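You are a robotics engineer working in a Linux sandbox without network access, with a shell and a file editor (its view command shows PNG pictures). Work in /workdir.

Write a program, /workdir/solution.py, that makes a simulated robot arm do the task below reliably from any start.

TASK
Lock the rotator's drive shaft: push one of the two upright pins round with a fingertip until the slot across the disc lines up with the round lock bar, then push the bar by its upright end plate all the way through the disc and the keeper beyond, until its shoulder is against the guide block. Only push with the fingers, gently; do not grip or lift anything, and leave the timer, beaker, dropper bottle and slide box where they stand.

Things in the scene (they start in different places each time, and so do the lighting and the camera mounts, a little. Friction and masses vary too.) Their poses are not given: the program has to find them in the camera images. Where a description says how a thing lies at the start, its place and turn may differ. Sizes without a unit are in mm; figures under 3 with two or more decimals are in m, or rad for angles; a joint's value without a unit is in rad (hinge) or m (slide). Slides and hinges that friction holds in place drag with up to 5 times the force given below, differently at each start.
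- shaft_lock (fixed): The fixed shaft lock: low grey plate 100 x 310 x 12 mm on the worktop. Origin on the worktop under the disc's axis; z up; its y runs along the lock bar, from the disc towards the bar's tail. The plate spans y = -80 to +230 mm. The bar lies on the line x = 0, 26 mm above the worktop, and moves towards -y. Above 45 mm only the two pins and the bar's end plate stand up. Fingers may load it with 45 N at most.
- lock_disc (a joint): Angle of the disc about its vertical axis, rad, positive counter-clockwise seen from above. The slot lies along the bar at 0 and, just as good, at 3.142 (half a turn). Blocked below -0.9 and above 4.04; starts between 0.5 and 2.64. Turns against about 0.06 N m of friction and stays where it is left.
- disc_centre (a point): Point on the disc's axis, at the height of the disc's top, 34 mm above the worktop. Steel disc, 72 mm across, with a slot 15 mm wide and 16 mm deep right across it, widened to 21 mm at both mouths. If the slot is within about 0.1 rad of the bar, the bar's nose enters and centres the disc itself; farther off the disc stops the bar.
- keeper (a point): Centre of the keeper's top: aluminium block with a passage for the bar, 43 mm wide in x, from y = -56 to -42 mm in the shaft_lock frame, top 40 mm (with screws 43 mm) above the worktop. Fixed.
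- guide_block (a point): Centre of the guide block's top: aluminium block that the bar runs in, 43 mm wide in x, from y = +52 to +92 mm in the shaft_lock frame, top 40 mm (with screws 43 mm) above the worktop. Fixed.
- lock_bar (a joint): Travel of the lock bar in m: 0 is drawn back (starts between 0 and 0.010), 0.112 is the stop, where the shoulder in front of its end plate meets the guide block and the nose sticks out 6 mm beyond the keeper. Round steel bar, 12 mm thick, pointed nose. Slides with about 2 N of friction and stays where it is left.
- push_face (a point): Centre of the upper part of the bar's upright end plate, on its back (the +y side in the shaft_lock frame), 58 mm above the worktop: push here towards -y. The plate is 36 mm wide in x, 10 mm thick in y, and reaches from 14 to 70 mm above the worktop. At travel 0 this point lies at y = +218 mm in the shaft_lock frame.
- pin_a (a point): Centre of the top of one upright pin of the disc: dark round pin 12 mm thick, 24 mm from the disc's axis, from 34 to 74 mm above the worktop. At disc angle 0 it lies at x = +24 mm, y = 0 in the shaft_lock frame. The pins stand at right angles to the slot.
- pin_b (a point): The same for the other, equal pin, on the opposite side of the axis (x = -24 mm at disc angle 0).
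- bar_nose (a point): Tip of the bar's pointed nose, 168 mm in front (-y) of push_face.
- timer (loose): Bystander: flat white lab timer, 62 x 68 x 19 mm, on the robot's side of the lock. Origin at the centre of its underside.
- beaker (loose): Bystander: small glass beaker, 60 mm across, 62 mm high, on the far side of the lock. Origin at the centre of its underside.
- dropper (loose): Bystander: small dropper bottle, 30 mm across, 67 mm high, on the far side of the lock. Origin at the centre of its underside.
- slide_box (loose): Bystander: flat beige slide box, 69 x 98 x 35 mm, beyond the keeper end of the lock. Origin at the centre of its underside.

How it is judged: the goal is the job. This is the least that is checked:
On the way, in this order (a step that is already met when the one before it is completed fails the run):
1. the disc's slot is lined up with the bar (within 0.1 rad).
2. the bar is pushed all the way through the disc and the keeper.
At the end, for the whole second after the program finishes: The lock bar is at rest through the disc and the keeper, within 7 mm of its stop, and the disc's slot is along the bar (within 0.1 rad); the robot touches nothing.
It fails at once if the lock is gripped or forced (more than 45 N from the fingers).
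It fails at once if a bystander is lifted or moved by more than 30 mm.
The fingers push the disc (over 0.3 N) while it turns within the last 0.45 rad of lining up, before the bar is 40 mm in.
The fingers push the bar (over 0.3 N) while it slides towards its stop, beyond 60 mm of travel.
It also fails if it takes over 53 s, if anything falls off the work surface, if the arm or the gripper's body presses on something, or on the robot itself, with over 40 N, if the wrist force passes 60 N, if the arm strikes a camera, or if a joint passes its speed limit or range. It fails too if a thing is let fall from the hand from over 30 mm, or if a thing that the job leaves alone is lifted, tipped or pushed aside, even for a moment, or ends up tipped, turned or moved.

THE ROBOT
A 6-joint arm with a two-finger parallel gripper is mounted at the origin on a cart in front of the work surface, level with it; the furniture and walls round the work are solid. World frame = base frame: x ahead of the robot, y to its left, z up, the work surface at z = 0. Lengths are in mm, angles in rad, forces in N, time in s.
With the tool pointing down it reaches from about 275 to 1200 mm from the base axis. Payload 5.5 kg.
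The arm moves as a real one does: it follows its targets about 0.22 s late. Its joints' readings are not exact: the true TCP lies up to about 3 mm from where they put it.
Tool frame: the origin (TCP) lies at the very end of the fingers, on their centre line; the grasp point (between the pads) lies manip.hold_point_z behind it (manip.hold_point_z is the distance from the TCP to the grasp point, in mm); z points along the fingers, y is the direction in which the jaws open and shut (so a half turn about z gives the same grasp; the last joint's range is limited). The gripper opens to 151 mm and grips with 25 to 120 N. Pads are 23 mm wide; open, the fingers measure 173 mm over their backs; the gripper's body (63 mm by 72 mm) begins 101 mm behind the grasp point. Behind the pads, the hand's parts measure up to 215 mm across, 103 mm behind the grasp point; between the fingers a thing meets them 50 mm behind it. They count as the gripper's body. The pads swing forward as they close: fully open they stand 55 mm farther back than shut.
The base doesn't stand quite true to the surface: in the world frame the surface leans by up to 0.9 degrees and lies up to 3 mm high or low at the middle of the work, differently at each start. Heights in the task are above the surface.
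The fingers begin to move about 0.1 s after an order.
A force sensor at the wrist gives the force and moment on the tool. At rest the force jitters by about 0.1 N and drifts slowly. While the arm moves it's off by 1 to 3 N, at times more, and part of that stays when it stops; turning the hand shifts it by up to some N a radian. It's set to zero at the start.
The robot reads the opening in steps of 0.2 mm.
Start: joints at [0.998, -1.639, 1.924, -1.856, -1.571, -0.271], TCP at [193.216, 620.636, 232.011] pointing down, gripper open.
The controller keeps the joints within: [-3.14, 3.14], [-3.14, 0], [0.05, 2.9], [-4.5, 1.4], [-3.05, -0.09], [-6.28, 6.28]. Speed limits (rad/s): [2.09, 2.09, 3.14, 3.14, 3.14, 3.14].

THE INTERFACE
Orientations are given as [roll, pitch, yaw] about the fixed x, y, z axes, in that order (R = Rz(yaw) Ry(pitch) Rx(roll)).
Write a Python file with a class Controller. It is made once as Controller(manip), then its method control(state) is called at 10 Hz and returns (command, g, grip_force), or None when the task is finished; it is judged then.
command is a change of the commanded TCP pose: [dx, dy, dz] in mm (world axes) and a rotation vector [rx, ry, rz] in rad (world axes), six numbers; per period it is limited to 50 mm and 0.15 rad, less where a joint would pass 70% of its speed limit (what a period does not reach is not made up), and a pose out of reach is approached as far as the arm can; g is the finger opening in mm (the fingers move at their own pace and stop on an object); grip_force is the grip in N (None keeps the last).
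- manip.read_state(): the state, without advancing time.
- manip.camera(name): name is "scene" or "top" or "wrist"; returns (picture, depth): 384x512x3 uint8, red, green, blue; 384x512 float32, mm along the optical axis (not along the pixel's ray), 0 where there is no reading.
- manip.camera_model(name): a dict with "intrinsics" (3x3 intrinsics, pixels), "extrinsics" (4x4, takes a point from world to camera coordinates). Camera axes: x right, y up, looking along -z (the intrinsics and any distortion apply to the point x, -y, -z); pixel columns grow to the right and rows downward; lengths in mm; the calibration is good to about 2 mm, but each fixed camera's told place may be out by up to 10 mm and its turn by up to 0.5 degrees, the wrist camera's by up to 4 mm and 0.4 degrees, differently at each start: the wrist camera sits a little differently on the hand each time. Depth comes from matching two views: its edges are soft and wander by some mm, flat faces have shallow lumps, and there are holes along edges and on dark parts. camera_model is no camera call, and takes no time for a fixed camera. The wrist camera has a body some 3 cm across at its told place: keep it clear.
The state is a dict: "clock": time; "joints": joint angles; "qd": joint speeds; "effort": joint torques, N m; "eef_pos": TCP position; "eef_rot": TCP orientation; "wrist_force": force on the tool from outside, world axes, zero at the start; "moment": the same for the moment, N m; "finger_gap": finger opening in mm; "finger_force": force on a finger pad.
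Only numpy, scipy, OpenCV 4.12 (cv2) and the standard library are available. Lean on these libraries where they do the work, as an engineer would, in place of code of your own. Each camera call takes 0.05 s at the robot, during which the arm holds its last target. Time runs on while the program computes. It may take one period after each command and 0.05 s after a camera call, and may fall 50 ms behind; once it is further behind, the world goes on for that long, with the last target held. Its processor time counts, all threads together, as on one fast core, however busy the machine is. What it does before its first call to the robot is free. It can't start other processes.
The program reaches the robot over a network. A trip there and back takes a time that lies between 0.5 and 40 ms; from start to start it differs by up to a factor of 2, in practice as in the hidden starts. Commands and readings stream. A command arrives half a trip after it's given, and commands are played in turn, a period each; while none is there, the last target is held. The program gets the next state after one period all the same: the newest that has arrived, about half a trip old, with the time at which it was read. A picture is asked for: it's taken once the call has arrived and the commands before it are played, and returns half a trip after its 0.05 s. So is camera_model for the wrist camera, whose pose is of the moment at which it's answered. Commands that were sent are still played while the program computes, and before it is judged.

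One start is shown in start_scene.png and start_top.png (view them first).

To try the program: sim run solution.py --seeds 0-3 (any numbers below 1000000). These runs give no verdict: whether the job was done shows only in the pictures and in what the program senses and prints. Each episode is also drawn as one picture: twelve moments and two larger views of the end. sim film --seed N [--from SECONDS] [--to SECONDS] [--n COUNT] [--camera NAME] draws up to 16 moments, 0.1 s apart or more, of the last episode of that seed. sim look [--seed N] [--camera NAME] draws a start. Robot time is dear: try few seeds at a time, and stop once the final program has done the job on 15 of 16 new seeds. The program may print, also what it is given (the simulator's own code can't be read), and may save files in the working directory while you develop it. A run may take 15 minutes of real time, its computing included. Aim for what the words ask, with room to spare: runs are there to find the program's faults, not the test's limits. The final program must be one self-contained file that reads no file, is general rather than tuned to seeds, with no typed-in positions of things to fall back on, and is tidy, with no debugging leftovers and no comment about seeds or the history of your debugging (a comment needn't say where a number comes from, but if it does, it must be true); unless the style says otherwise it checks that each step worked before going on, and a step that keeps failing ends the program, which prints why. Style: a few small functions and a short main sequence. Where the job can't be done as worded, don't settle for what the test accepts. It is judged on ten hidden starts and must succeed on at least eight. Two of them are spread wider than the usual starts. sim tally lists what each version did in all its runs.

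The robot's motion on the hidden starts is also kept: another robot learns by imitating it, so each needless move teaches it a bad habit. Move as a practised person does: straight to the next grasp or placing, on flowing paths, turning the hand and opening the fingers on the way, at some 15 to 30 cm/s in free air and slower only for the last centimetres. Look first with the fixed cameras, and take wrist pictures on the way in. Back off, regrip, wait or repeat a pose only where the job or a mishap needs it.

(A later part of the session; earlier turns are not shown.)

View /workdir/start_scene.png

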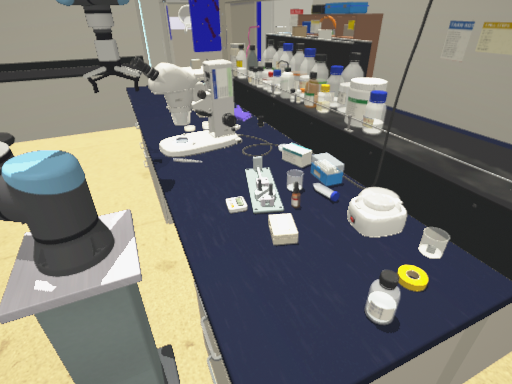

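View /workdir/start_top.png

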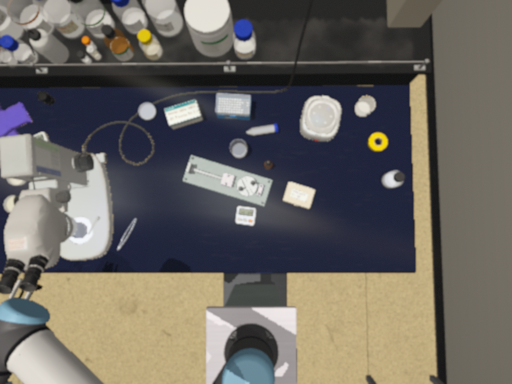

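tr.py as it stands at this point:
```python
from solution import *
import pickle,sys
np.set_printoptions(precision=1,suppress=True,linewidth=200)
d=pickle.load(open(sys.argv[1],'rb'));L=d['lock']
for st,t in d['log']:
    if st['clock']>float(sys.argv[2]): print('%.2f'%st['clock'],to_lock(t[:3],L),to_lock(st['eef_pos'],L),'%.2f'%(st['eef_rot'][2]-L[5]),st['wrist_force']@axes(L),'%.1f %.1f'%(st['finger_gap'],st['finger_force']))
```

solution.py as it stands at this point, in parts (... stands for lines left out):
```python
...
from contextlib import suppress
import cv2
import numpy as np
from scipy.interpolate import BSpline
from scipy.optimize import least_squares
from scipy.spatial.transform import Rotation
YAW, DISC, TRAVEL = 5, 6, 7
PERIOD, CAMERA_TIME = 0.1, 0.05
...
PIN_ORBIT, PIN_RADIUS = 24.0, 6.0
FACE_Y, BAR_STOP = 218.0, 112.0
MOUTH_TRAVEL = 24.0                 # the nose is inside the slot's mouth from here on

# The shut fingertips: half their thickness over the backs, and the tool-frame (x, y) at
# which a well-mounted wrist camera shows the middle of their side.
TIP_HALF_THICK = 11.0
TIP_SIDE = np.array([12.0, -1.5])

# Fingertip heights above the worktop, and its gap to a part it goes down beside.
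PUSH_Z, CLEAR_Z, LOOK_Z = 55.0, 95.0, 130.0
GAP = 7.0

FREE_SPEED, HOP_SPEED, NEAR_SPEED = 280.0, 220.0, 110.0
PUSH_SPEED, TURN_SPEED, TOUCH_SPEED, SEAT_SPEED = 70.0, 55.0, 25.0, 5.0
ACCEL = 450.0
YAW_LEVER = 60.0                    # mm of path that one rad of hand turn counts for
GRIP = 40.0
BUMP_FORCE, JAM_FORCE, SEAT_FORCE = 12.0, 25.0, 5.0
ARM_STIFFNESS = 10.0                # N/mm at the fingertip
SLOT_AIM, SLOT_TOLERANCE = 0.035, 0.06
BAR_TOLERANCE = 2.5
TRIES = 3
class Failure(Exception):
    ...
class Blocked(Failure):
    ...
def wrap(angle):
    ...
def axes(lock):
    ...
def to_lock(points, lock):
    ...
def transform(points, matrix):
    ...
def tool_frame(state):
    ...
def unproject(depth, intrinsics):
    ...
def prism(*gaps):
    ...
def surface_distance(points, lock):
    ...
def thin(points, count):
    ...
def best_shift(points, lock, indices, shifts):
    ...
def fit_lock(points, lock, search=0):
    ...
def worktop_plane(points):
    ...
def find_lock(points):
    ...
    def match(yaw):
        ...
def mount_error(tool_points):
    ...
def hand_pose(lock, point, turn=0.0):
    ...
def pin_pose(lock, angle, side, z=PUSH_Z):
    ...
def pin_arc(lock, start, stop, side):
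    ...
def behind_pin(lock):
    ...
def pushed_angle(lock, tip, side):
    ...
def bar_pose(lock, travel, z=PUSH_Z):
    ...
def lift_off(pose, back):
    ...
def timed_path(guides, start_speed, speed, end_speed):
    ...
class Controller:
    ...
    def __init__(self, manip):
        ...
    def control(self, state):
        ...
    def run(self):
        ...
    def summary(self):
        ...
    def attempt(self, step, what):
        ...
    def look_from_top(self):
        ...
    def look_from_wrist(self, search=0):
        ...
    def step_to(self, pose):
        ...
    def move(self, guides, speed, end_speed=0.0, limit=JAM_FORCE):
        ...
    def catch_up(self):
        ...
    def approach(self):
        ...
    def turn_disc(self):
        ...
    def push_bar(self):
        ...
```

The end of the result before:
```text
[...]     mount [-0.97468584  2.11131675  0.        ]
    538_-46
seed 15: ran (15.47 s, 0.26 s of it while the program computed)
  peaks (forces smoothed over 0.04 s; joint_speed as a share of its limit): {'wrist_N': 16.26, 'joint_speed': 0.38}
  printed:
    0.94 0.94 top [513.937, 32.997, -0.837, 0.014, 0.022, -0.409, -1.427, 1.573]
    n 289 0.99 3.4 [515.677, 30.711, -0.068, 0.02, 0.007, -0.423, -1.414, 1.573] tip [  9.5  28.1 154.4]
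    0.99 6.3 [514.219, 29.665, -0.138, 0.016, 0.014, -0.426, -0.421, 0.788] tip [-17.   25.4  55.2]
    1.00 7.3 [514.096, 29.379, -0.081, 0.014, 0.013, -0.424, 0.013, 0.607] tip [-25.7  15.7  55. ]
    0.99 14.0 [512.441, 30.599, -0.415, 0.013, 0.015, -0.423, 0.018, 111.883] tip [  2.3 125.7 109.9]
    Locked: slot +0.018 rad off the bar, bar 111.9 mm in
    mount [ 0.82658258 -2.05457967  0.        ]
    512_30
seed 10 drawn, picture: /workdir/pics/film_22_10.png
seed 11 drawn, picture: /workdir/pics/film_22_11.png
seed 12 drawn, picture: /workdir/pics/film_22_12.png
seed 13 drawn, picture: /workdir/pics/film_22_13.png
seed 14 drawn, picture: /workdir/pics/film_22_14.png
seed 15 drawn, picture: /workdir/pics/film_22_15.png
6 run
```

```bash
cd /workdir; sed -i 's/TIP_SIDE = np.array(\[12.0, -1.5\])/TIP_SIDE = np.array([12.0, -1.0])/' solution.py
cat solution.py dbg_tail.py > fault.py; cat >> fault.py <<'E'
_pa=pushed_angle;_n=[0,0]
def pushed_angle(l,t,s):
    _n[0]+=1
    return _pa(l,t,s)-(s*0.17 if _n[0]==1 else 0)
_bp=bar_pose
def bar_pose(l,t,z=PUSH_Z):
    if t>100 and _n[1]<2:
        _n[1]+=1;t-=25
    return _bp(l,t,z)
E
sim run fault.py --seeds 20; cat solution.py
```

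```text
seed 20: ran (24.32 s, 0.23 s of it while the program computed)
  peaks (forces smoothed over 0.04 s; joint_speed as a share of its limit): {'wrist_N': 25.37, 'joint_speed': 0.37}
  printed:
    0.94 0.94 top [510.218, -125.091, 6.758, -0.015, -0.001, 0.269, 1.355, 0.524]
    n 300 0.99 3.8 [512.486, -116.728, 3.61, -0.011, -0.005, 0.247, 1.37, 0.524] tip [ 12.4 -17.4 157.9]
    1.00 6.6 [512.164, -116.798, 3.336, -0.006, -0.002, 0.246, 0.34, 0.524] tip [-17.1 -23.6  55.7]
    1.00 8.0 [512.045, -116.455, 3.318, -0.003, -0.002, 0.248, -0.152, 0.407] tip [-26.5 -12.9  55.6]
    0.99 10.0 [511.867, -116.669, 3.267, -0.004, -0.001, 0.241, -0.156, 0.867] tip [-19.4  21.9  55.4]
    1.00 10.5 [512.035, -117.078, 3.239, -0.005, -0.002, 0.247, -0.133, 0.396] tip [-22.2  19.8  55.1]
    1.00 11.3 [512.09, -117.136, 3.262, -0.005, -0.002, 0.247, 0.022, 0.361] tip [-24.5  16.4  55.1]
    0.99 18.8 [510.36, -116.287, 2.789, -0.005, 0.002, 0.246, 0.029, 94.485] tip [  1.2 139.4 109.2]
    0.99 22.9 [510.456, -116.313, 2.88, -0.005, 0.0, 0.246, 0.02, 111.865] tip [  0.3 122.7 108.8]
    Locked: slot +0.020 rad off the bar, bar 111.9 mm in
    mount [0.69150735 0.90651079 0.        ]
    510_-116
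seed 20 drawn, picture: /workdir/pics/film_23_20.png
1 run
"""Lock the rotator's shaft: turn the disc by one pin, then push the bar home.

The gripper stays shut and points down; all pushing is done with the back of one
fingertip. The lock is found by fitting its shape to depth pictures: roughly with the
top camera, then finely with the wrist camera. Units: mm, rad, N, s.

A `lock` is the vector [x, y, z, roll, pitch, yaw, disc angle, bar travel].
A hand `pose` is [x, y, z, yaw].
"""
from contextlib import suppress

import cv2
import numpy as np
from scipy.interpolate import BSpline
from scipy.optimize import least_squares
from scipy.spatial.transform import Rotation

YAW, DISC, TRAVEL = 5, 6, 7
PERIOD, CAMERA_TIME = 0.1, 0.05

# Shapes, in the lock's frame.
PIN_ORBIT, PIN_RADIUS = 24.0, 6.0
FACE_Y, BAR_STOP = 218.0, 112.0
MOUTH_TRAVEL = 24.0                 # the nose is inside the slot's mouth from here on

# The shut fingertips: half their thickness over the backs, and the tool-frame (x, y) at
# which a well-mounted wrist camera shows the middle of their side.
TIP_HALF_THICK = 11.0
TIP_SIDE = np.array([12.0, -1.0])

# Fingertip heights above the worktop, and its gap to a part it goes down beside.
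PUSH_Z, CLEAR_Z, LOOK_Z = 55.0, 95.0, 130.0
GAP = 7.0

FREE_SPEED, HOP_SPEED, NEAR_SPEED = 280.0, 220.0, 110.0
PUSH_SPEED, TURN_SPEED, TOUCH_SPEED, SEAT_SPEED = 70.0, 55.0, 25.0, 5.0
ACCEL = 450.0
YAW_LEVER = 60.0                    # mm of path that one rad of hand turn counts for

GRIP = 40.0
BUMP_FORCE, JAM_FORCE, SEAT_FORCE = 12.0, 25.0, 5.0
ARM_STIFFNESS = 10.0                # N/mm at the fingertip

SLOT_AIM, SLOT_TOLERANCE = 0.035, 0.06
BAR_TOLERANCE = 2.5
TRIES = 3


class Failure(Exception):
    """The job cannot be completed."""


class Blocked(Failure):
    """A move met more force than it should."""


# ---------------------------------------------------------------- seeing

def wrap(angle):
    """The angle modulo half a turn, nearest to zero."""
    return (angle + np.pi / 2) % np.pi - np.pi / 2


def axes(lock):
    return Rotation.from_euler("xyz", lock[3:6]).as_matrix()


def to_lock(points, lock):
    return (points - lock[:3]) @ axes(lock)


def transform(points, matrix):
    return points @ matrix[:3, :3].T + matrix[:3, 3]


def tool_frame(state):
    frame = np.eye(4)
    frame[:3, :3] = Rotation.from_euler("xyz", state["eef_rot"]).as_matrix()
    frame[:3, 3] = state["eef_pos"]
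    return frame


def unproject(depth, intrinsics):
    """Camera-frame point of every pixel."""
    rows, cols = np.indices(depth.shape)
    return np.dstack([(cols - intrinsics[0, 2]) / intrinsics[0, 0] * depth,
                      (intrinsics[1, 2] - rows) / intrinsics[1, 1] * depth, -depth])


def prism(*gaps):
    """Signed distance to a solid bounded by faces at right angles, from the gaps to them."""
    return np.sqrt(sum(np.maximum(g, 0) ** 2 for g in gaps)) + np.minimum(np.maximum.reduce(gaps), 0)


def surface_distance(points, lock):
    """Signed distance from world points to the lock and the worktop under it."""
    x, y, z = to_lock(points, lock).T
    cos, sin = np.cos(lock[DISC]), np.sin(lock[DISC])
    across, along = abs(cos * x + sin * y), abs(cos * y - sin * x)
    x, bar_y = abs(x), y + lock[TRAVEL]
    slot = prism(across - np.interp(along, [22, 35], [7.5, 10.5]), 18 - z)
    return np.minimum.reduce([
        z,
        prism(x - 50, abs(y - 75) - 155, z - 12),                                   # plate
        prism(x - 21.5, np.minimum(abs(y + 49) - 7, abs(y - 72) - 20), z - 40),     # blocks
        np.maximum(prism(np.hypot(x, y) - 36, z - 34), -slot),                      # disc
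        prism(np.hypot(across - PIN_ORBIT, along) - PIN_RADIUS, z - 74),            # pins
        prism(np.hypot(x, z - 26) - 6, abs(bar_y - 132) - 78),                      # bar
        prism(x - 18, abs(bar_y - FACE_Y + 5) - 5, abs(z - 42) - 28)])              # end plate


def thin(points, count):
    """About `count` of the points, evenly picked."""
    return points[np.linspace(0, len(points) - 1, min(count, len(points))).astype(int)]


def best_shift(points, lock, indices, shifts):
    """The lock, with whichever shift of the given entries suits the points best."""
    trials = np.tile(lock, (len(shifts), 1))
    trials[:, indices] += np.reshape(shifts, (len(shifts), -1))
    return min(trials, key=lambda t: np.minimum(abs(surface_distance(points, t)), 8).sum())


def fit_lock(points, lock, search=0):
    """Fit the lock to a point cloud, from a guess that may be `search` mm out."""
    x, y, z = to_lock(points, lock).T
    over = (abs(x) < 57 + search) & (abs(y - 75) < 162 + search) & (abs(z - 30) < 55)
    on_disc = over & (np.hypot(x, y) < 40 + search)
    on_tail = over & (abs(x) < 20 + search) & (y > 95) & (z > 45)
    if on_disc.sum() < 100:
        raise Failure("the disc is not in view")
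    whole, disc, tail = thin(points[over], 1500), thin(points[on_disc], 1500), thin(points[on_tail], 150)
    if search:
        steps = np.linspace(-search, search, 7)
        lock = best_shift(whole[::2], lock, [0, 1], [(a, b) for a in steps for b in steps])
    lock = best_shift(disc[::3], lock, [DISC], np.arange(-6, 6) * np.pi / 12)
    if len(tail) > 10:
        lock = best_shift(tail, lock, [TRAVEL], np.linspace(0, BAR_STOP, 15) - lock[TRAVEL])
    sample = np.vstack([whole, disc, tail])
    scale = np.array([1, 1, 1, 0.01, 0.01, 0.01, 0.04, 1])
    # The weak pull towards the guess holds what is out of view.
    fit = least_squares(lambda step: np.r_[surface_distance(sample, lock + step * scale), 0.05 * step],
                        np.zeros(8), loss="cauchy", f_scale=2.0, max_nfev=12, ftol=1e-4)
    if np.mean(abs(fit.fun) < 5) < 0.7:
        raise Failure("the depth picture does not match the lock's shape")
    return lock + fit.x * scale


def worktop_plane(points):
    """Coefficients (a, b, c) of the worktop z = a x + b y + c."""
    points = thin(points[abs(points[:, 2]) < 40], 4000)
    basis = np.c_[points[:, :2], np.ones(len(points))]
    return least_squares(lambda c: basis @ c - points[:, 2], [0, 0, np.median(points[:, 2])],
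                         loss="cauchy", f_scale=3.0, x_scale=[1e-3, 1e-3, 1]).x


def find_lock(points):
    """Search a height map of the bench within reach for the lock, at any turn."""
    cell, low, high = 6.0, np.array([150.0, -600.0]), np.array([990.0, 600.0])
    points = points[np.all((points[:, :2] > low) & (points[:, :2] < high), axis=1)]
    plane = worktop_plane(points)
    height = np.clip(points[:, 2] - points[:, :2] @ plane[:2] - plane[2], -5, 45)
    grid = dict(bins=((high - low) / cell).astype(int), range=np.c_[low, high])
    total, count = (np.histogram2d(*points[:, :2].T, weights=w, **grid)[0] for w in (height, None))
    relief = np.float32(cv2.GaussianBlur(total, (0, 0), 0.6) / (cv2.GaussianBlur(count, (0, 0), 0.6) + 1e-3))
    half = 29
    dx, dy = np.mgrid[-half:half + 1, -half:half + 1] * cell

    def match(yaw):
        cos, sin = np.cos(yaw), np.sin(yaw)
        x, y = abs(cos * dx + sin * dy), cos * dy - sin * dx + 75
        template = np.select([(x < 18) & (abs(y - 208) < 8),
                              (x < 21.5) & ((abs(y + 49) < 7) | (abs(y - 72) < 20)),
                              (np.hypot(x, y) < 36) | ((x < 6) & (abs(y - 130) < 80)),
                              (x < 50) & (abs(y - 75) < 155)], [45, 40, 33, 12])
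        mask = (x < 60) & (abs(y - 75) < 165)
        cost = cv2.matchTemplate(relief, np.float32(template), cv2.TM_SQDIFF, mask=np.uint8(mask))
        corner = np.array(np.unravel_index(cost.argmin(), cost.shape))
        origin = low + (corner + half + 0.5) * cell - 75 * np.array([-sin, cos])
        return cost.min() / mask.sum(), yaw, *origin

    _, yaw, x, y = min(map(match, np.arange(-np.pi, np.pi, 0.12)))
    lean = Rotation.from_rotvec([plane[1], -plane[0], 0]) * Rotation.from_euler("z", yaw)
    lock = np.r_[x, y, plane @ [x, y, 1], lean.as_euler("xyz"), 0, 0]
    lock = fit_lock(points, fit_lock(points, lock))
    lock[DISC] = wrap(lock[DISC])
    return lock


def mount_error(tool_points):
    """How far the wrist camera misplaces the shut fingertips, in the tool frame."""
    x, y, z = tool_points.T
    side = tool_points[(abs(x - TIP_SIDE[0]) < 9) & (abs(y) < 20) & (abs(z + 20) < 8)]
    if len(side) < 50:
        raise Failure("the wrist camera does not see the fingertips")
    middle = np.median(side[:, 0]), np.percentile(side[:, 1], [15, 85]).mean()
    return np.r_[middle - TIP_SIDE, 0]


# ---------------------------------------------------------------- planning

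def hand_pose(lock, point, turn=0.0):
    """Fingertip at a point of the lock's frame, the back of a finger facing along the bar."""
    return np.r_[lock[:3] + axes(lock) @ point, wrap(lock[YAW]) + turn]


def pin_pose(lock, angle, side, z=PUSH_Z):
    """Fingertip against the pin that ends nearer the robot, were the disc at `angle`.

    `side` is +1 to push clockwise and -1 to push counter-clockwise.
    """
    pin = -np.sign(np.cos(lock[YAW]))
    point = [pin * PIN_ORBIT, pin * side * (PIN_RADIUS + TIP_HALF_THICK), z]
    return hand_pose(lock, Rotation.from_euler("z", angle).apply(point), angle)


def pin_arc(lock, start, stop, side):
    return [pin_pose(lock, angle, side) for angle in np.linspace(start, stop, 12)[1:]]


def behind_pin(lock):
    """Hand angle and side from which to start pushing the disc the shorter way round."""
    side = np.copysign(1, lock[DISC])
    return lock[DISC] + side * GAP / PIN_ORBIT, side


def pushed_angle(lock, tip, side):
    """The disc angle for which `pin_pose` puts the fingertip at the bearing of `tip`."""
    (x0, y0, _), (x1, y1, _) = to_lock(np.array([pin_pose(lock, 0, side)[:3], tip]), lock)
    return np.arctan2(x0 * y1 - y0 * x1, x0 * x1 + y0 * y1)


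def bar_pose(lock, travel, z=PUSH_Z):
    """Fingertip against the end plate, were the bar at `travel`."""
    return hand_pose(lock, [0, FACE_Y + TIP_HALF_THICK - travel, z])


def lift_off(pose, back):
    """Guide poses that draw back from a contact along `back`, then rise clear of the lock."""
    return [pose + [*GAP * back[:2], z - PUSH_Z, 0] for z in (PUSH_Z + 2, 75, CLEAR_Z, CLEAR_Z + 15)]


def timed_path(guides, start_speed, speed, end_speed):
    """One pose per period along the smooth curve that the guide poses span."""
    degree = min(3, len(guides) - 1)
    knots = np.r_[[0] * degree, np.linspace(0, 1, len(guides) - degree + 1), [1] * degree]
    curve = BSpline(knots, np.array(guides), degree)(np.linspace(0, 1, 200))
    steps = np.linalg.norm(np.diff(curve, axis=0) * [1, 1, 1, YAW_LEVER], axis=1) + 1e-9
    done = np.cumsum(steps) - steps / 2
    rising = np.sqrt(start_speed ** 2 + 2 * ACCEL * done)
    falling = np.sqrt(end_speed ** 2 + 2 * ACCEL * (steps.sum() - done))
    times = np.r_[0, np.cumsum(steps / np.minimum(speed, np.minimum(rising, falling)))]
    ticks = np.linspace(0, times[-1], max(1, round(times[-1] / PERIOD)) + 1)[1:]
    return np.column_stack([np.interp(ticks, times, column) for column in curve.T])


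# ---------------------------------------------------------------- acting

class Controller:
    """The steps are generators that yield one command per period."""

    def __init__(self, manip):
        self.manip = manip
        self.state = manip.read_state()
        self.target = np.r_[self.state["eef_pos"], self.state["eef_rot"][2]]
        self.speed = 0.0
        self.wrist = manip.camera_model("wrist")
        self.camera_to_tool = np.linalg.inv(self.wrist["extrinsics"] @ tool_frame(self.state))
        self.mount_error = None
        self.lock = None
        self.travel = 0.0       # the bar is known to be at least this far in
        self.way_out = []       # guide poses that lead off the pin, to open the next move with
        self.script = self.run()

    def control(self, state):
        self.state = state
        try:
            return next(self.script, None)
        except Failure as why:
            print("Stopped:", why)
            return None

    def run(self):
        self.look_from_top()
        yield from self.approach()
        yield from self.attempt(self.turn_disc, "line up the slot")
        yield from self.attempt(self.push_bar, "push the bar home")
        print("Locked:", self.summary())

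    def summary(self):
        return f"slot {self.lock[DISC]:+.3f} rad off the bar, bar {self.lock[TRAVEL]:.1f} mm in"

    def attempt(self, step, what):
        """Repeat a step until it reports success."""
        for _ in range(TRIES):
            try:
                if (yield from step()):
                    return
            except Blocked as why:
                print(f"Trying to {what}: {why}")
                yield from self.move([self.target + [0, 0, CLEAR_Z - PUSH_Z, 0]], NEAR_SPEED, limit=np.inf)
                yield from self.catch_up()
                self.look_from_wrist()
        yield from self.move([*self.way_out, self.target + [0, 0, CLEAR_Z - PUSH_Z, 0]], NEAR_SPEED, limit=np.inf)
        raise Failure(f"could not {what} ({self.summary()})")

    def look_from_top(self):
        model = self.manip.camera_model("top")
        depth = self.manip.camera("top")[1]
        points = unproject(depth, model["intrinsics"])[depth > 0]
        self.lock = find_lock(transform(points, np.linalg.inv(model["extrinsics"])))

    def look_from_wrist(self, search=0):
        """Refit the lock; returns where the fingertip was when the picture was taken."""
        before = self.state
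        depth = self.manip.camera("wrist")[1]
        after = self.manip.read_state()
        late = CAMERA_TIME / max(after["clock"] - before["clock"], CAMERA_TIME)
        tool = late * tool_frame(before) + (1 - late) * tool_frame(after)
        points = transform(unproject(depth, self.wrist["intrinsics"]), self.camera_to_tool)
        if self.mount_error is None:
            self.mount_error = mount_error(points[depth > 0])
        points -= self.mount_error
        x, y, z = np.moveaxis(points, 2, 0)
        hand = (depth > 0) & ((z < -25) | ((abs(x) < 14) & (abs(y) < 12) & (z < 5)))
        scene = (depth > 0) & (cv2.dilate(np.uint8(hand), np.ones((7, 7))) == 0)
        self.lock = fit_lock(transform(points[scene], tool), self.lock, search)
        return tool[:3, 3]

    def step_to(self, pose):
        change, self.target = pose - self.target, pose
        return [*change[:3], 0, 0, change[3]], 0, GRIP

    def move(self, guides, speed, end_speed=0.0, limit=JAM_FORCE):
        """Follow a curve; give way and raise Blocked if the force changes by `limit`."""
        force = self.state["wrist_force"]
        path = timed_path([self.target, *guides], self.speed, speed, end_speed)
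        self.speed, self.way_out = 0.0, []
        for pose in path:
            felt = np.linalg.norm(self.state["wrist_force"] - force)
            if felt > limit:
                yield self.step_to(np.r_[self.state["eef_pos"], self.target[3]])
                raise Blocked(f"the hand met {felt:.0f} N")
            yield self.step_to(pose)
        self.speed = end_speed

    def catch_up(self):
        """Let the lagging arm reach its target."""
        for _ in range(3):
            yield self.step_to(self.target)

    def approach(self):
        """Leave along the bench's edge, turning only once past its tall things; look at the disc."""
        above = pin_pose(self.lock, *behind_pin(self.lock), LOOK_Z)
        ahead, _, _, turn = above - self.target
        along_edge = self.target + [[-20, -170, 0, 0], [ahead / 4, -340, 0, turn / 4]]
        yield from self.move([*along_edge, above + [0, 0, 90, 0], above], FREE_SPEED, 70)
        self.look_from_wrist(search=24)

    def turn_disc(self):
        """Go down behind a pin and lead it round, the hand turning with the disc."""
        start, side = behind_pin(self.lock)
        descent = [pin_pose(self.lock, start, side, z) for z in (CLEAR_Z + 10, CLEAR_Z, 75, PUSH_Z)]
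        yield from self.move(self.way_out + descent, NEAR_SPEED, TOUCH_SPEED, BUMP_FORCE)
        free_force = self.state["wrist_force"]
        angle = side * min(0.15, abs(self.lock[DISC]) / 2)
        yield from self.move(pin_arc(self.lock, start, angle, side), TURN_SPEED, 15)
        # The last of the turn is set by what the wrist camera sees.
        tip = self.look_from_wrist()
        for _ in range(TRIES):
            load = (self.state["wrist_force"] - free_force) @ tool_frame(self.state)[:3, 1]
            give = abs(load) / ARM_STIFFNESS / PIN_ORBIT
            goal = pushed_angle(self.lock, tip, side) - self.lock[DISC] - side * give
            yield from self.move(pin_arc(self.lock, angle, goal, side), TOUCH_SPEED)
            yield from self.catch_up()
            angle, tip = goal, self.look_from_wrist()
            if side * self.lock[DISC] < SLOT_AIM:
                break
        self.way_out = lift_off(self.target, side * tool_frame(self.state)[:3, 1])
        return abs(self.lock[DISC]) < SLOT_TOLERANCE

    def push_bar(self):
        """Swing over behind the end plate, push until the stop is felt, lift off and check."""
        lock = self.lock
        descent = [bar_pose(lock, self.travel - gaps * GAP, z)
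                   for gaps, z in ((2, CLEAR_Z + 15), (2, CLEAR_Z - 5), (1.5, 70), (1, PUSH_Z))]
        yield from self.move(self.way_out + descent, HOP_SPEED, TOUCH_SPEED)
        yield from self.move([bar_pose(lock, max(MOUTH_TRAVEL, self.travel))], TOUCH_SPEED, TOUCH_SPEED)
        yield from self.move([bar_pose(lock, BAR_STOP - 5)], PUSH_SPEED, SEAT_SPEED)
        with suppress(Blocked):
            yield from self.move([bar_pose(lock, BAR_STOP + 8)], SEAT_SPEED, limit=SEAT_FORCE)
        yield from self.move(lift_off(self.target, axes(lock)[:, 1]), HOP_SPEED, limit=np.inf)
        yield from self.catch_up()
        self.look_from_wrist()
        self.travel = min(self.lock[TRAVEL], BAR_STOP - GAP)
        return self.lock[TRAVEL] > BAR_STOP - BAR_TOLERANCE
```

```bash
cd /workdir; python3 tr.py r/510_-116.pkl 12.5 | cut -c1-110 | awk 'NR%2==0'
```

```text
12.62 [ -2.2 214.  106.1] [ -7.  162.3 108.9] 0.02 [ 0.6 -0.1 -0.1] 0.0 0.0
12.82 [  1.  240.3  84. ] [ -1.9 206.2 105.2] 0.01 [0.9 0.6 0.1] -0.0 0.0
13.03 [  1.1 235.9  60.4] [  0.7 231.6  86.6] 0.00 [0.8 0.9 0.2] -0.0 0.0
13.22 [  1.1 232.2  55.5] [  1.  235.2  65.7] 0.00 [-0.  -0.2 -0.9] 0.0 0.0
13.43 [  1.1 227.   55.5] [  1.  232.5  57.5] 0.00 [ 0.4 -0.6  0.1] -0.0 0.0
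13.62 [  1.1 221.9  55.5] [  1.1 227.9  55.8] 0.00 [-0.5  9.3  5.3] -0.0 4.1
13.82 [  1.1 216.7  55.5] [  1.2 223.2  55.6] 0.00 [-1.9  8.1  7.9] -0.0 4.1
14.03 [  1.1 211.5  55.5] [  1.2 218.   55.6] 0.00 [-1.7  8.1  7.7] -0.0 4.1
14.22 [  1.1 206.4  55.5] [  1.3 212.9  55.6] 0.00 [-2.   8.   8.4] -0.0 4.1
14.43 [  1.1 198.8  55.4] [  1.3 207.6  55.6] 0.00 [-1.1  8.2  8.7] -0.0 4.1
14.62 [  1.1 184.5  55.4] [  1.4 199.5  55.7] 0.00 [-1.3  8.2  9.1] -0.0 4.1
14.82 [  1.1 170.1  55.4] [  1.5 186.8  55.7] 0.00 [-1.4  8.6  9.6] -0.0 4.2
15.03 [  1.1 155.7  55.4] [  1.6 172.8  55.7] 0.00 [0.  7.8 9.2] -0.0 4.2
15.22 [  1.1 145.8  55.4] [  1.7 158.6  55.8] 0.00 [0.9 7.4 8.3] -0.0 4.1
15.43 [  1.1 144.8  55.4] [  1.7 149.   55.8] 0.00 [2.3 7.7 8.1] -0.0 4.0
15.62 [  1.1 143.8  55.4] [  1.8 145.8  55.8] 0.00 [2.4 7.9 7.6] -0.0 4.0
15.82 [  1.1 142.8  55.4] [  1.8 144.4  55.8] 0.00 [3.  8.1 7.6] -0.0 4.0
16.02 [  1.1 141.8  55.4] [  1.8 143.3  55.8] 0.00 [2.9 7.9 7.5] -0.0 4.0
16.23 [  1.1 140.8  55.4] [  1.8 142.3  55.8] 0.00 [3.1 8.1 7.6] -0.0 4.0
16.43 [  1.1 139.8  55.4] [  1.8 141.3  55.8] 0.00 [3.  7.7 7.6] -0.0 4.0
16.62 [  1.1 138.8  55.4] [  1.8 140.3  55.8] 0.00 [3.2 7.9 7.8] -0.0 4.0
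16.82 [  1.1 137.8  55.4] [  1.8 139.3  55.8] 0.00 [3.1 8.  7.7] -0.0 4.0
17.02 [  1.1 136.8  55.4] [  1.8 138.3  55.8] 0.00 [3.1 8.  7.8] -0.0 4.0
17.23 [  1.2 135.8  55.4] [  1.8 137.3  55.8] 0.00 [3.3 7.9 7.8] -0.0 4.0
17.43 [  1.2 134.8  55.4] [  1.8 136.3  55.8] 0.00 [3.2 7.7 7.7] -0.0 4.0
17.62 [  1.2 133.8  55.4] [  1.8 135.3  55.9] 0.00 [3.3 8.  7.9] -0.0 4.0
17.82 [  1.2 132.8  55.4] [  1.8 134.3  55.9] 0.00 [3.2 7.8 7.7] -0.0 4.0
18.02 [  1.1 138.8  62.4] [  1.6 134.2  56.1] 0.00 [ 2.2  1.5 -0.8] -0.0 1.0
18.23 [  1.1 139.6  88.7] [  1.  137.5  63.6] 0.00 [ 0.5 -0.1 -0.5] 0.0 0.0
18.43 [  1.1 139.5 107.6] [  1.3 139.   84.6] 0.00 [ 0.1 -0.4  0.5] 0.0 0.0
18.62 [  1.1 139.5 110.5] [  1.5 139.3 102.7] 0.00 [0.6 0.1 0.9] 0.0 0.0
18.82 [  1.1 139.5 110.5] [  1.3 139.4 109. ] 0.00 [ 0.4 -0.2  0.1] 0.0 0.0
19.14 [  0.3 146.7 105.6] [  1.1 140.3 110.2] 0.00 [ 0.8 -0.6  0.3] 0.0 0.0
19.34 [  0.  146.5  80.4] [  0.7 144.8 103.9] 0.00 [ 0.1 -0.1  1.4] -0.0 0.0
19.54 [  0.  142.5  59.3] [  0.4 145.6  83.6] 0.00 [ 0.6 -0.9  0.5] 0.0 0.0
19.74 [  0.  139.2  55. ] [  0.1 143.2  64.3] -0.00 [ 0.5 -0.2 -0.8] 0.0 0.0
19.94 [  0.  134.5  55. ] [ -0.1 139.7  56.8] -0.00 [ 0.9 -0.1  0.1] 0.0 0.0
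20.14 [  0.  124.4  55. ] [ -0.  134.6  55.3] 0.00 [ 0.3  0.1 -0.4] 0.0 0.0
20.34 [  0.  121.5  55. ] [  0.1 127.2  55.1] 0.00 [-2.2  7.8  9.2] -0.0 4.1
20.54 [  0.  120.5  55. ] [  0.1 123.   55.1] 0.00 [-1.8  7.7  8.8] -0.0 4.0
20.74 [  0.  119.5  55. ] [  0.1 121.3  55.1] 0.00 [-1.6  7.7  8.8] -0.0 4.0
20.94 [  0.  118.5  55. ] [  0.1 120.2  55.1] 0.00 [-1.7  7.8  9. ] -0.0 4.0
21.14 [  0.  117.5  55. ] [  0.1 119.1  55.1] 0.00 [-1.4  7.9  9. ] -0.0 4.0
21.34 [  0.  116.5  55. ] [  0.1 118.1  55.1] 0.00 [-1.6  8.   8.9] -0.0 4.0
21.54 [  0.  115.5  55. ] [  0.2 117.1  55.1] 0.00 [-1.6  8.2  8.7] -0.0 4.0
21.74 [  0.  114.5  55. ] [  0.2 116.3  55.1] 0.00 [-1.7 11.3 10.9] 0.0 5.7
21.94 [  0.2 116.1  55. ] [  0.2 115.9  55. ] 0.00 [-3.2 19.3 16.9] 0.0 9.9
22.14 [  0.2 122.   62. ] [  0.1 116.8  55.4] 0.00 [ 1.1  1.2 -1.5] -0.0 0.6
22.34 [  0.2 122.9  88.3] [  0.  120.6  63.2] -0.00 [ 1.2 -0.4 -0.7] 0.0 0.0
22.54 [  0.2 122.8 107.2] [  0.4 122.3  84.2] 0.00 [0.1 0.  1.3] 0.0 0.0
22.74 [  0.2 122.8 110.1] [  0.5 122.5 102.3] 0.00 [ 0.2 -0.4  0.3] -0.0 0.0
22.94 [  0.2 122.8 110.1] [  0.3 122.7 108.6] 0.00 [0.6 0.  0.1] 0.0 0.0
```

```bash
cd /workdir; python3 - <<'E'
s=open('solution.py').read()
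s=s.replace('''        late = CAMERA_TIME / max(after["clock"] - before["clock"], CAMERA_TIME)
        tool = late * tool_frame(before) + (1 - late) * tool_frame(after)
''','''        # The picture dates from CAMERA_TIME before the second reading.
        weight = CAMERA_TIME / max(after["clock"] - before["clock"], CAMERA_TIME)
        tool = weight * tool_frame(before) + (1 - weight) * tool_frame(after)
''')
open('solution.py','w').write(s)
E
sim run solution.py --seeds 100-115
```

```text
seed 100: ran (14.24 s, 0.23 s of it while the program computed)
  peaks (forces smoothed over 0.04 s; joint_speed as a share of its limit): {'wrist_N': 14.43, 'joint_speed': 0.33}
  printed:
    Locked: slot -0.011 rad off the bar, bar 111.8 mm in
seed 101: ran (15.4 s, 0.23 s of it while the program computed)
  peaks (forces smoothed over 0.04 s; joint_speed as a share of its limit): {'wrist_N': 19.9, 'joint_speed': 0.35}
  printed:
    Locked: slot -0.002 rad off the bar, bar 112.3 mm in
seed 102: ran (19.7 s, 0.52 s of it while the program computed)
  peaks (forces smoothed over 0.04 s; joint_speed as a share of its limit): {'wrist_N': 25.42, 'joint_speed': 0.49}
  printed:
    Trying to line up the slot: the hand met 26 N
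    Locked: slot -0.013 rad off the bar, bar 111.8 mm in
seed 103: ran (15.35 s, 0.38 s of it while the program computed)
  peaks (forces smoothed over 0.04 s; joint_speed as a share of its limit): {'wrist_N': 17.56, 'joint_speed': 0.37}
  printed:
    Locked: slot +0.011 rad off the bar, bar 111.9 mm in
seed 104: ran (15.3 s, 0.33 s of it while the program computed)
  peaks (forces smoothed over 0.04 s; joint_speed as a share of its limit): {'wrist_N': 13.46, 'joint_speed': 0.35}
  printed:
    Locked: slot +0.007 rad off the bar, bar 111.5 mm in
seed 105: ran (32.12 s, 0.59 s of it while the program computed)
  peaks (forces smoothed over 0.04 s; joint_speed as a share of its limit): {'wrist_N': 39.62, 'joint_speed': 0.47}
  printed:
    Trying to line up the slot: the hand met 31 N
    Trying to line up the slot: the hand met 30 N
    Stopped: could not line up the slot (slot +1.498 rad off the bar, bar 44.3 mm in)
seed 106: ran (15.16 s, 0.3 s of it while the program computed)
  peaks (forces smoothed over 0.04 s; joint_speed as a share of its limit): {'wrist_N': 17.27, 'joint_speed': 0.39}
  printed:
    Locked: slot +0.010 rad off the bar, bar 112.4 mm in
seed 107: stopped at 20.52 s: the force at the wrist passed 60 N (20.52 s, 0.47 s of it while the program computed)
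  peaks (forces smoothed over 0.04 s; joint_speed as a share of its limit): {'wrist_N': 60.86, 'joint_speed': 0.47}
  printed:
    Trying to line up the slot: the hand met 26 N
seed 108: ran (15.43 s, 0.37 s of it while the program computed)
  peaks (forces smoothed over 0.04 s; joint_speed as a share of its limit): {'wrist_N': 16.57, 'joint_speed': 0.32}
  printed:
    Locked: slot -0.004 rad off the bar, bar 112.4 mm in
seed 109: ran (14.87 s, 0.3 s of it while the program computed)
  peaks (forces smoothed over 0.04 s; joint_speed as a share of its limit): {'wrist_N': 18.32, 'joint_speed': 0.37}
  printed:
    Locked: slot +0.006 rad off the bar, bar 111.8 mm in
seed 110: ran (15.45 s, 0.39 s of it while the program computed)
  peaks (forces smoothed over 0.04 s; joint_speed as a share of its limit): {'wrist_N': 15.71, 'joint_speed': 0.33}
  printed:
    Locked: slot +0.020 rad off the bar, bar 112.3 mm in
seed 111: ran (15.28 s, 0.25 s of it while the program computed)
  peaks (forces smoothed over 0.04 s; joint_speed as a share of its limit): {'wrist_N': 22.49, 'joint_speed': 0.39}
  printed:
    Locked: slot +0.005 rad off the bar, bar 112.1 mm in
seed 112: ran (14.92 s, 0.28 s of it while the program computed)
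  peaks (forces smoothed over 0.04 s; joint_speed as a share of its limit): {'wrist_N': 18.81, 'joint_speed': 0.35}
  printed:
    Locked: slot +0.006 rad off the bar, bar 112.1 mm in
seed 113: ran (16.3 s, 0.3 s of it while the program computed)
  peaks (forces smoothed over 0.04 s; joint_speed as a share of its limit): {'wrist_N': 12.66, 'joint_speed': 0.36}
  printed:
    Locked: slot +0.017 rad off the bar, bar 111.9 mm in
seed 114: ran (15.92 s, 0.21 s of it while the program computed)
  peaks (forces smoothed over 0.04 s; joint_speed as a share of its limit): {'wrist_N': 18.7, 'joint_speed': 0.38}
  printed:
    Locked: slot +0.022 rad off the bar, bar 111.8 mm in
seed 115: ran (14.57 s, 0.31 s of it while the program computed)
  peaks (forces smoothed over 0.04 s; joint_speed as a share of its limit): {'wrist_N': 15.01, 'joint_speed': 0.35}
  printed:
    Locked: slot +0.015 rad off the bar, bar 112.2 mm in
seed 100 drawn, picture: /workdir/pics/film_39_100.png
seed 101 drawn, picture: /workdir/pics/film_39_101.png
seed 102 drawn, picture: /workdir/pics/film_39_102.png
seed 103 drawn, picture: /workdir/pics/film_39_103.png
seed 104 drawn, picture: /workdir/pics/film_39_104.png
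seed 105 drawn, picture: /workdir/pics/film_39_105.png
seed 106 drawn, picture: /workdir/pics/film_39_106.png
seed 107 drawn, picture: /workdir/pics/film_39_107.png
seed 108 drawn, picture: /workdir/pics/film_39_108.png
seed 109 drawn, picture: /workdir/pics/film_39_109.png
seed 110 drawn, picture: /workdir/pics/film_39_110.png
seed 111 drawn, picture: /workdir/pics/film_39_111.png
seed 112 drawn, picture: /workdir/pics/film_39_112.png
seed 113 drawn, picture: /workdir/pics/film_39_113.png
seed 114 drawn, picture: /workdir/pics/film_39_114.png
seed 115 drawn, picture: /workdir/pics/film_39_115.png
16 run
```

View /workdir/pics/film_39_105.png

View /workdir/pics/film_39_107.png

```bash
cd /workdir; sim film --seed 102 --from 3.5 --to 11 --n 16 --camera wrist;  sim film --seed 107 --from 3.5 --to 11 --n 16 --camera wrist
```

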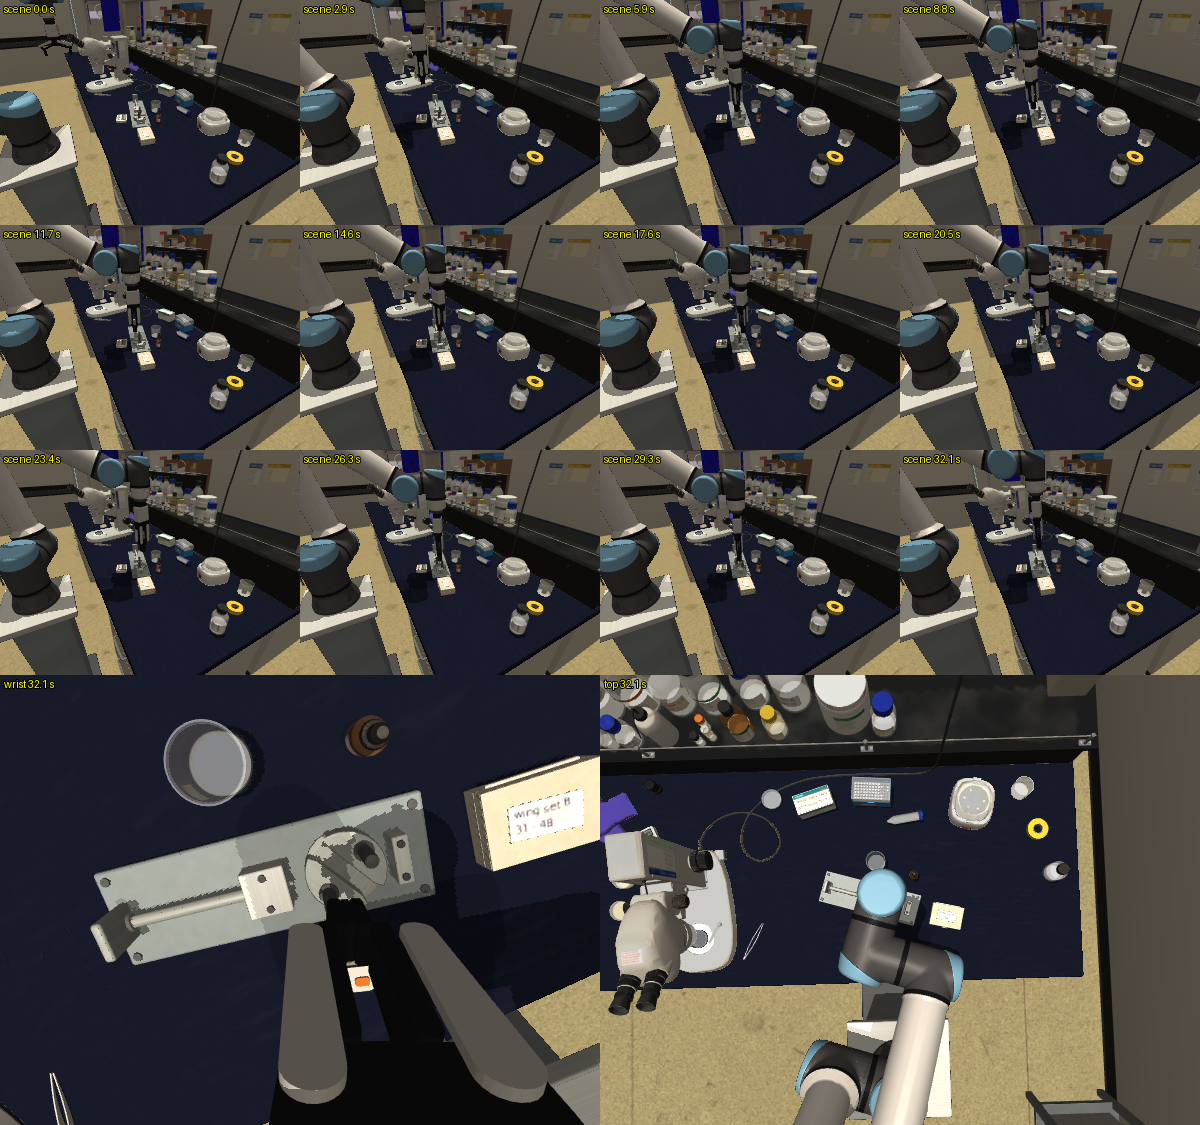

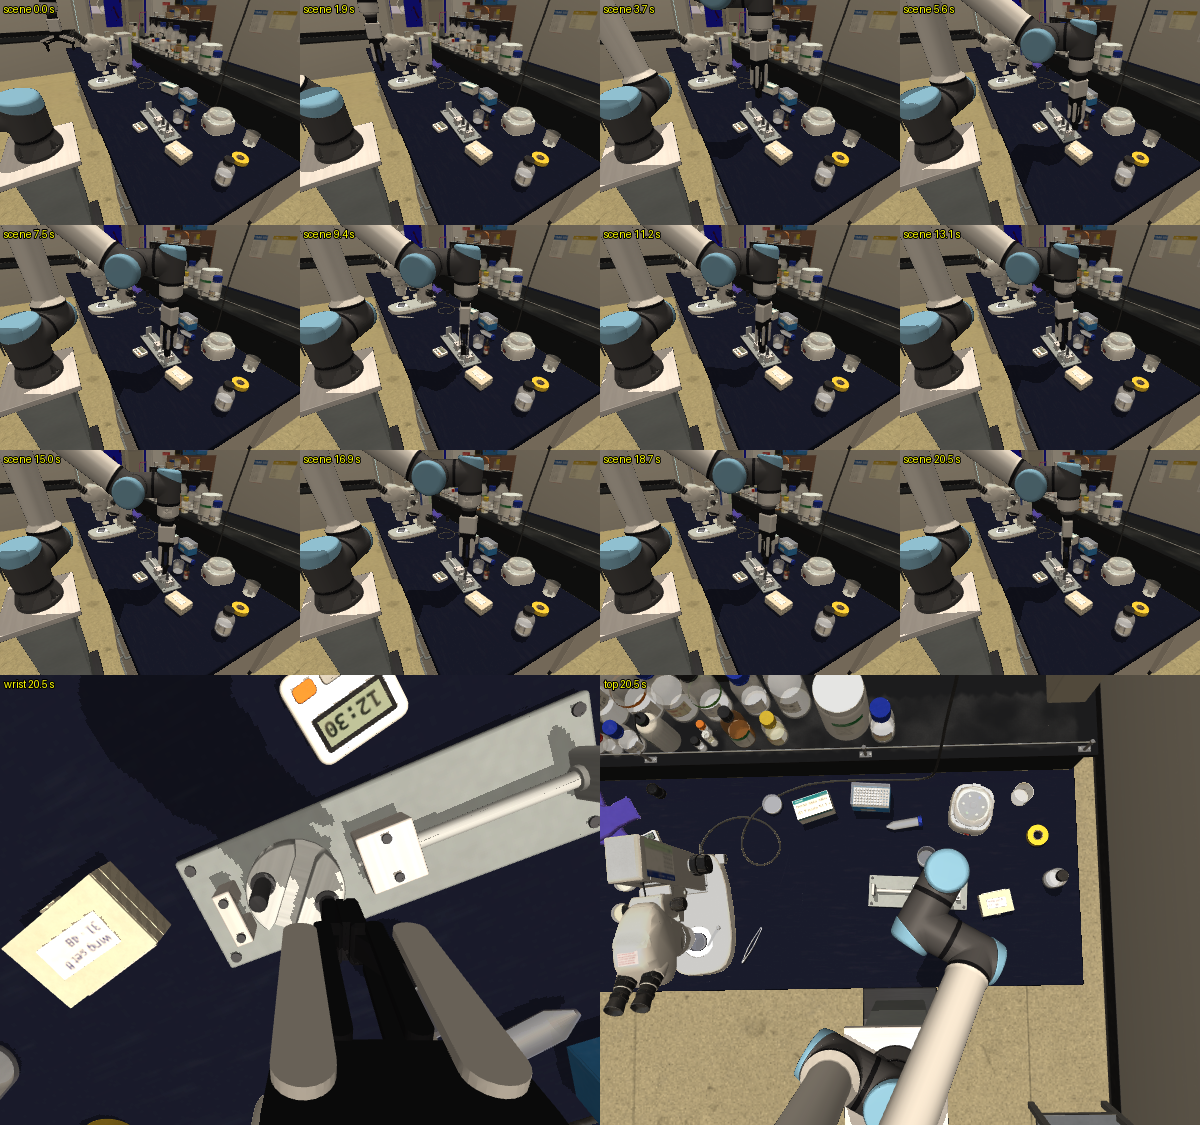

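```text
picture: /workdir/pics/part_0_102.png
picture: /workdir/pics/part_1_107.png
```

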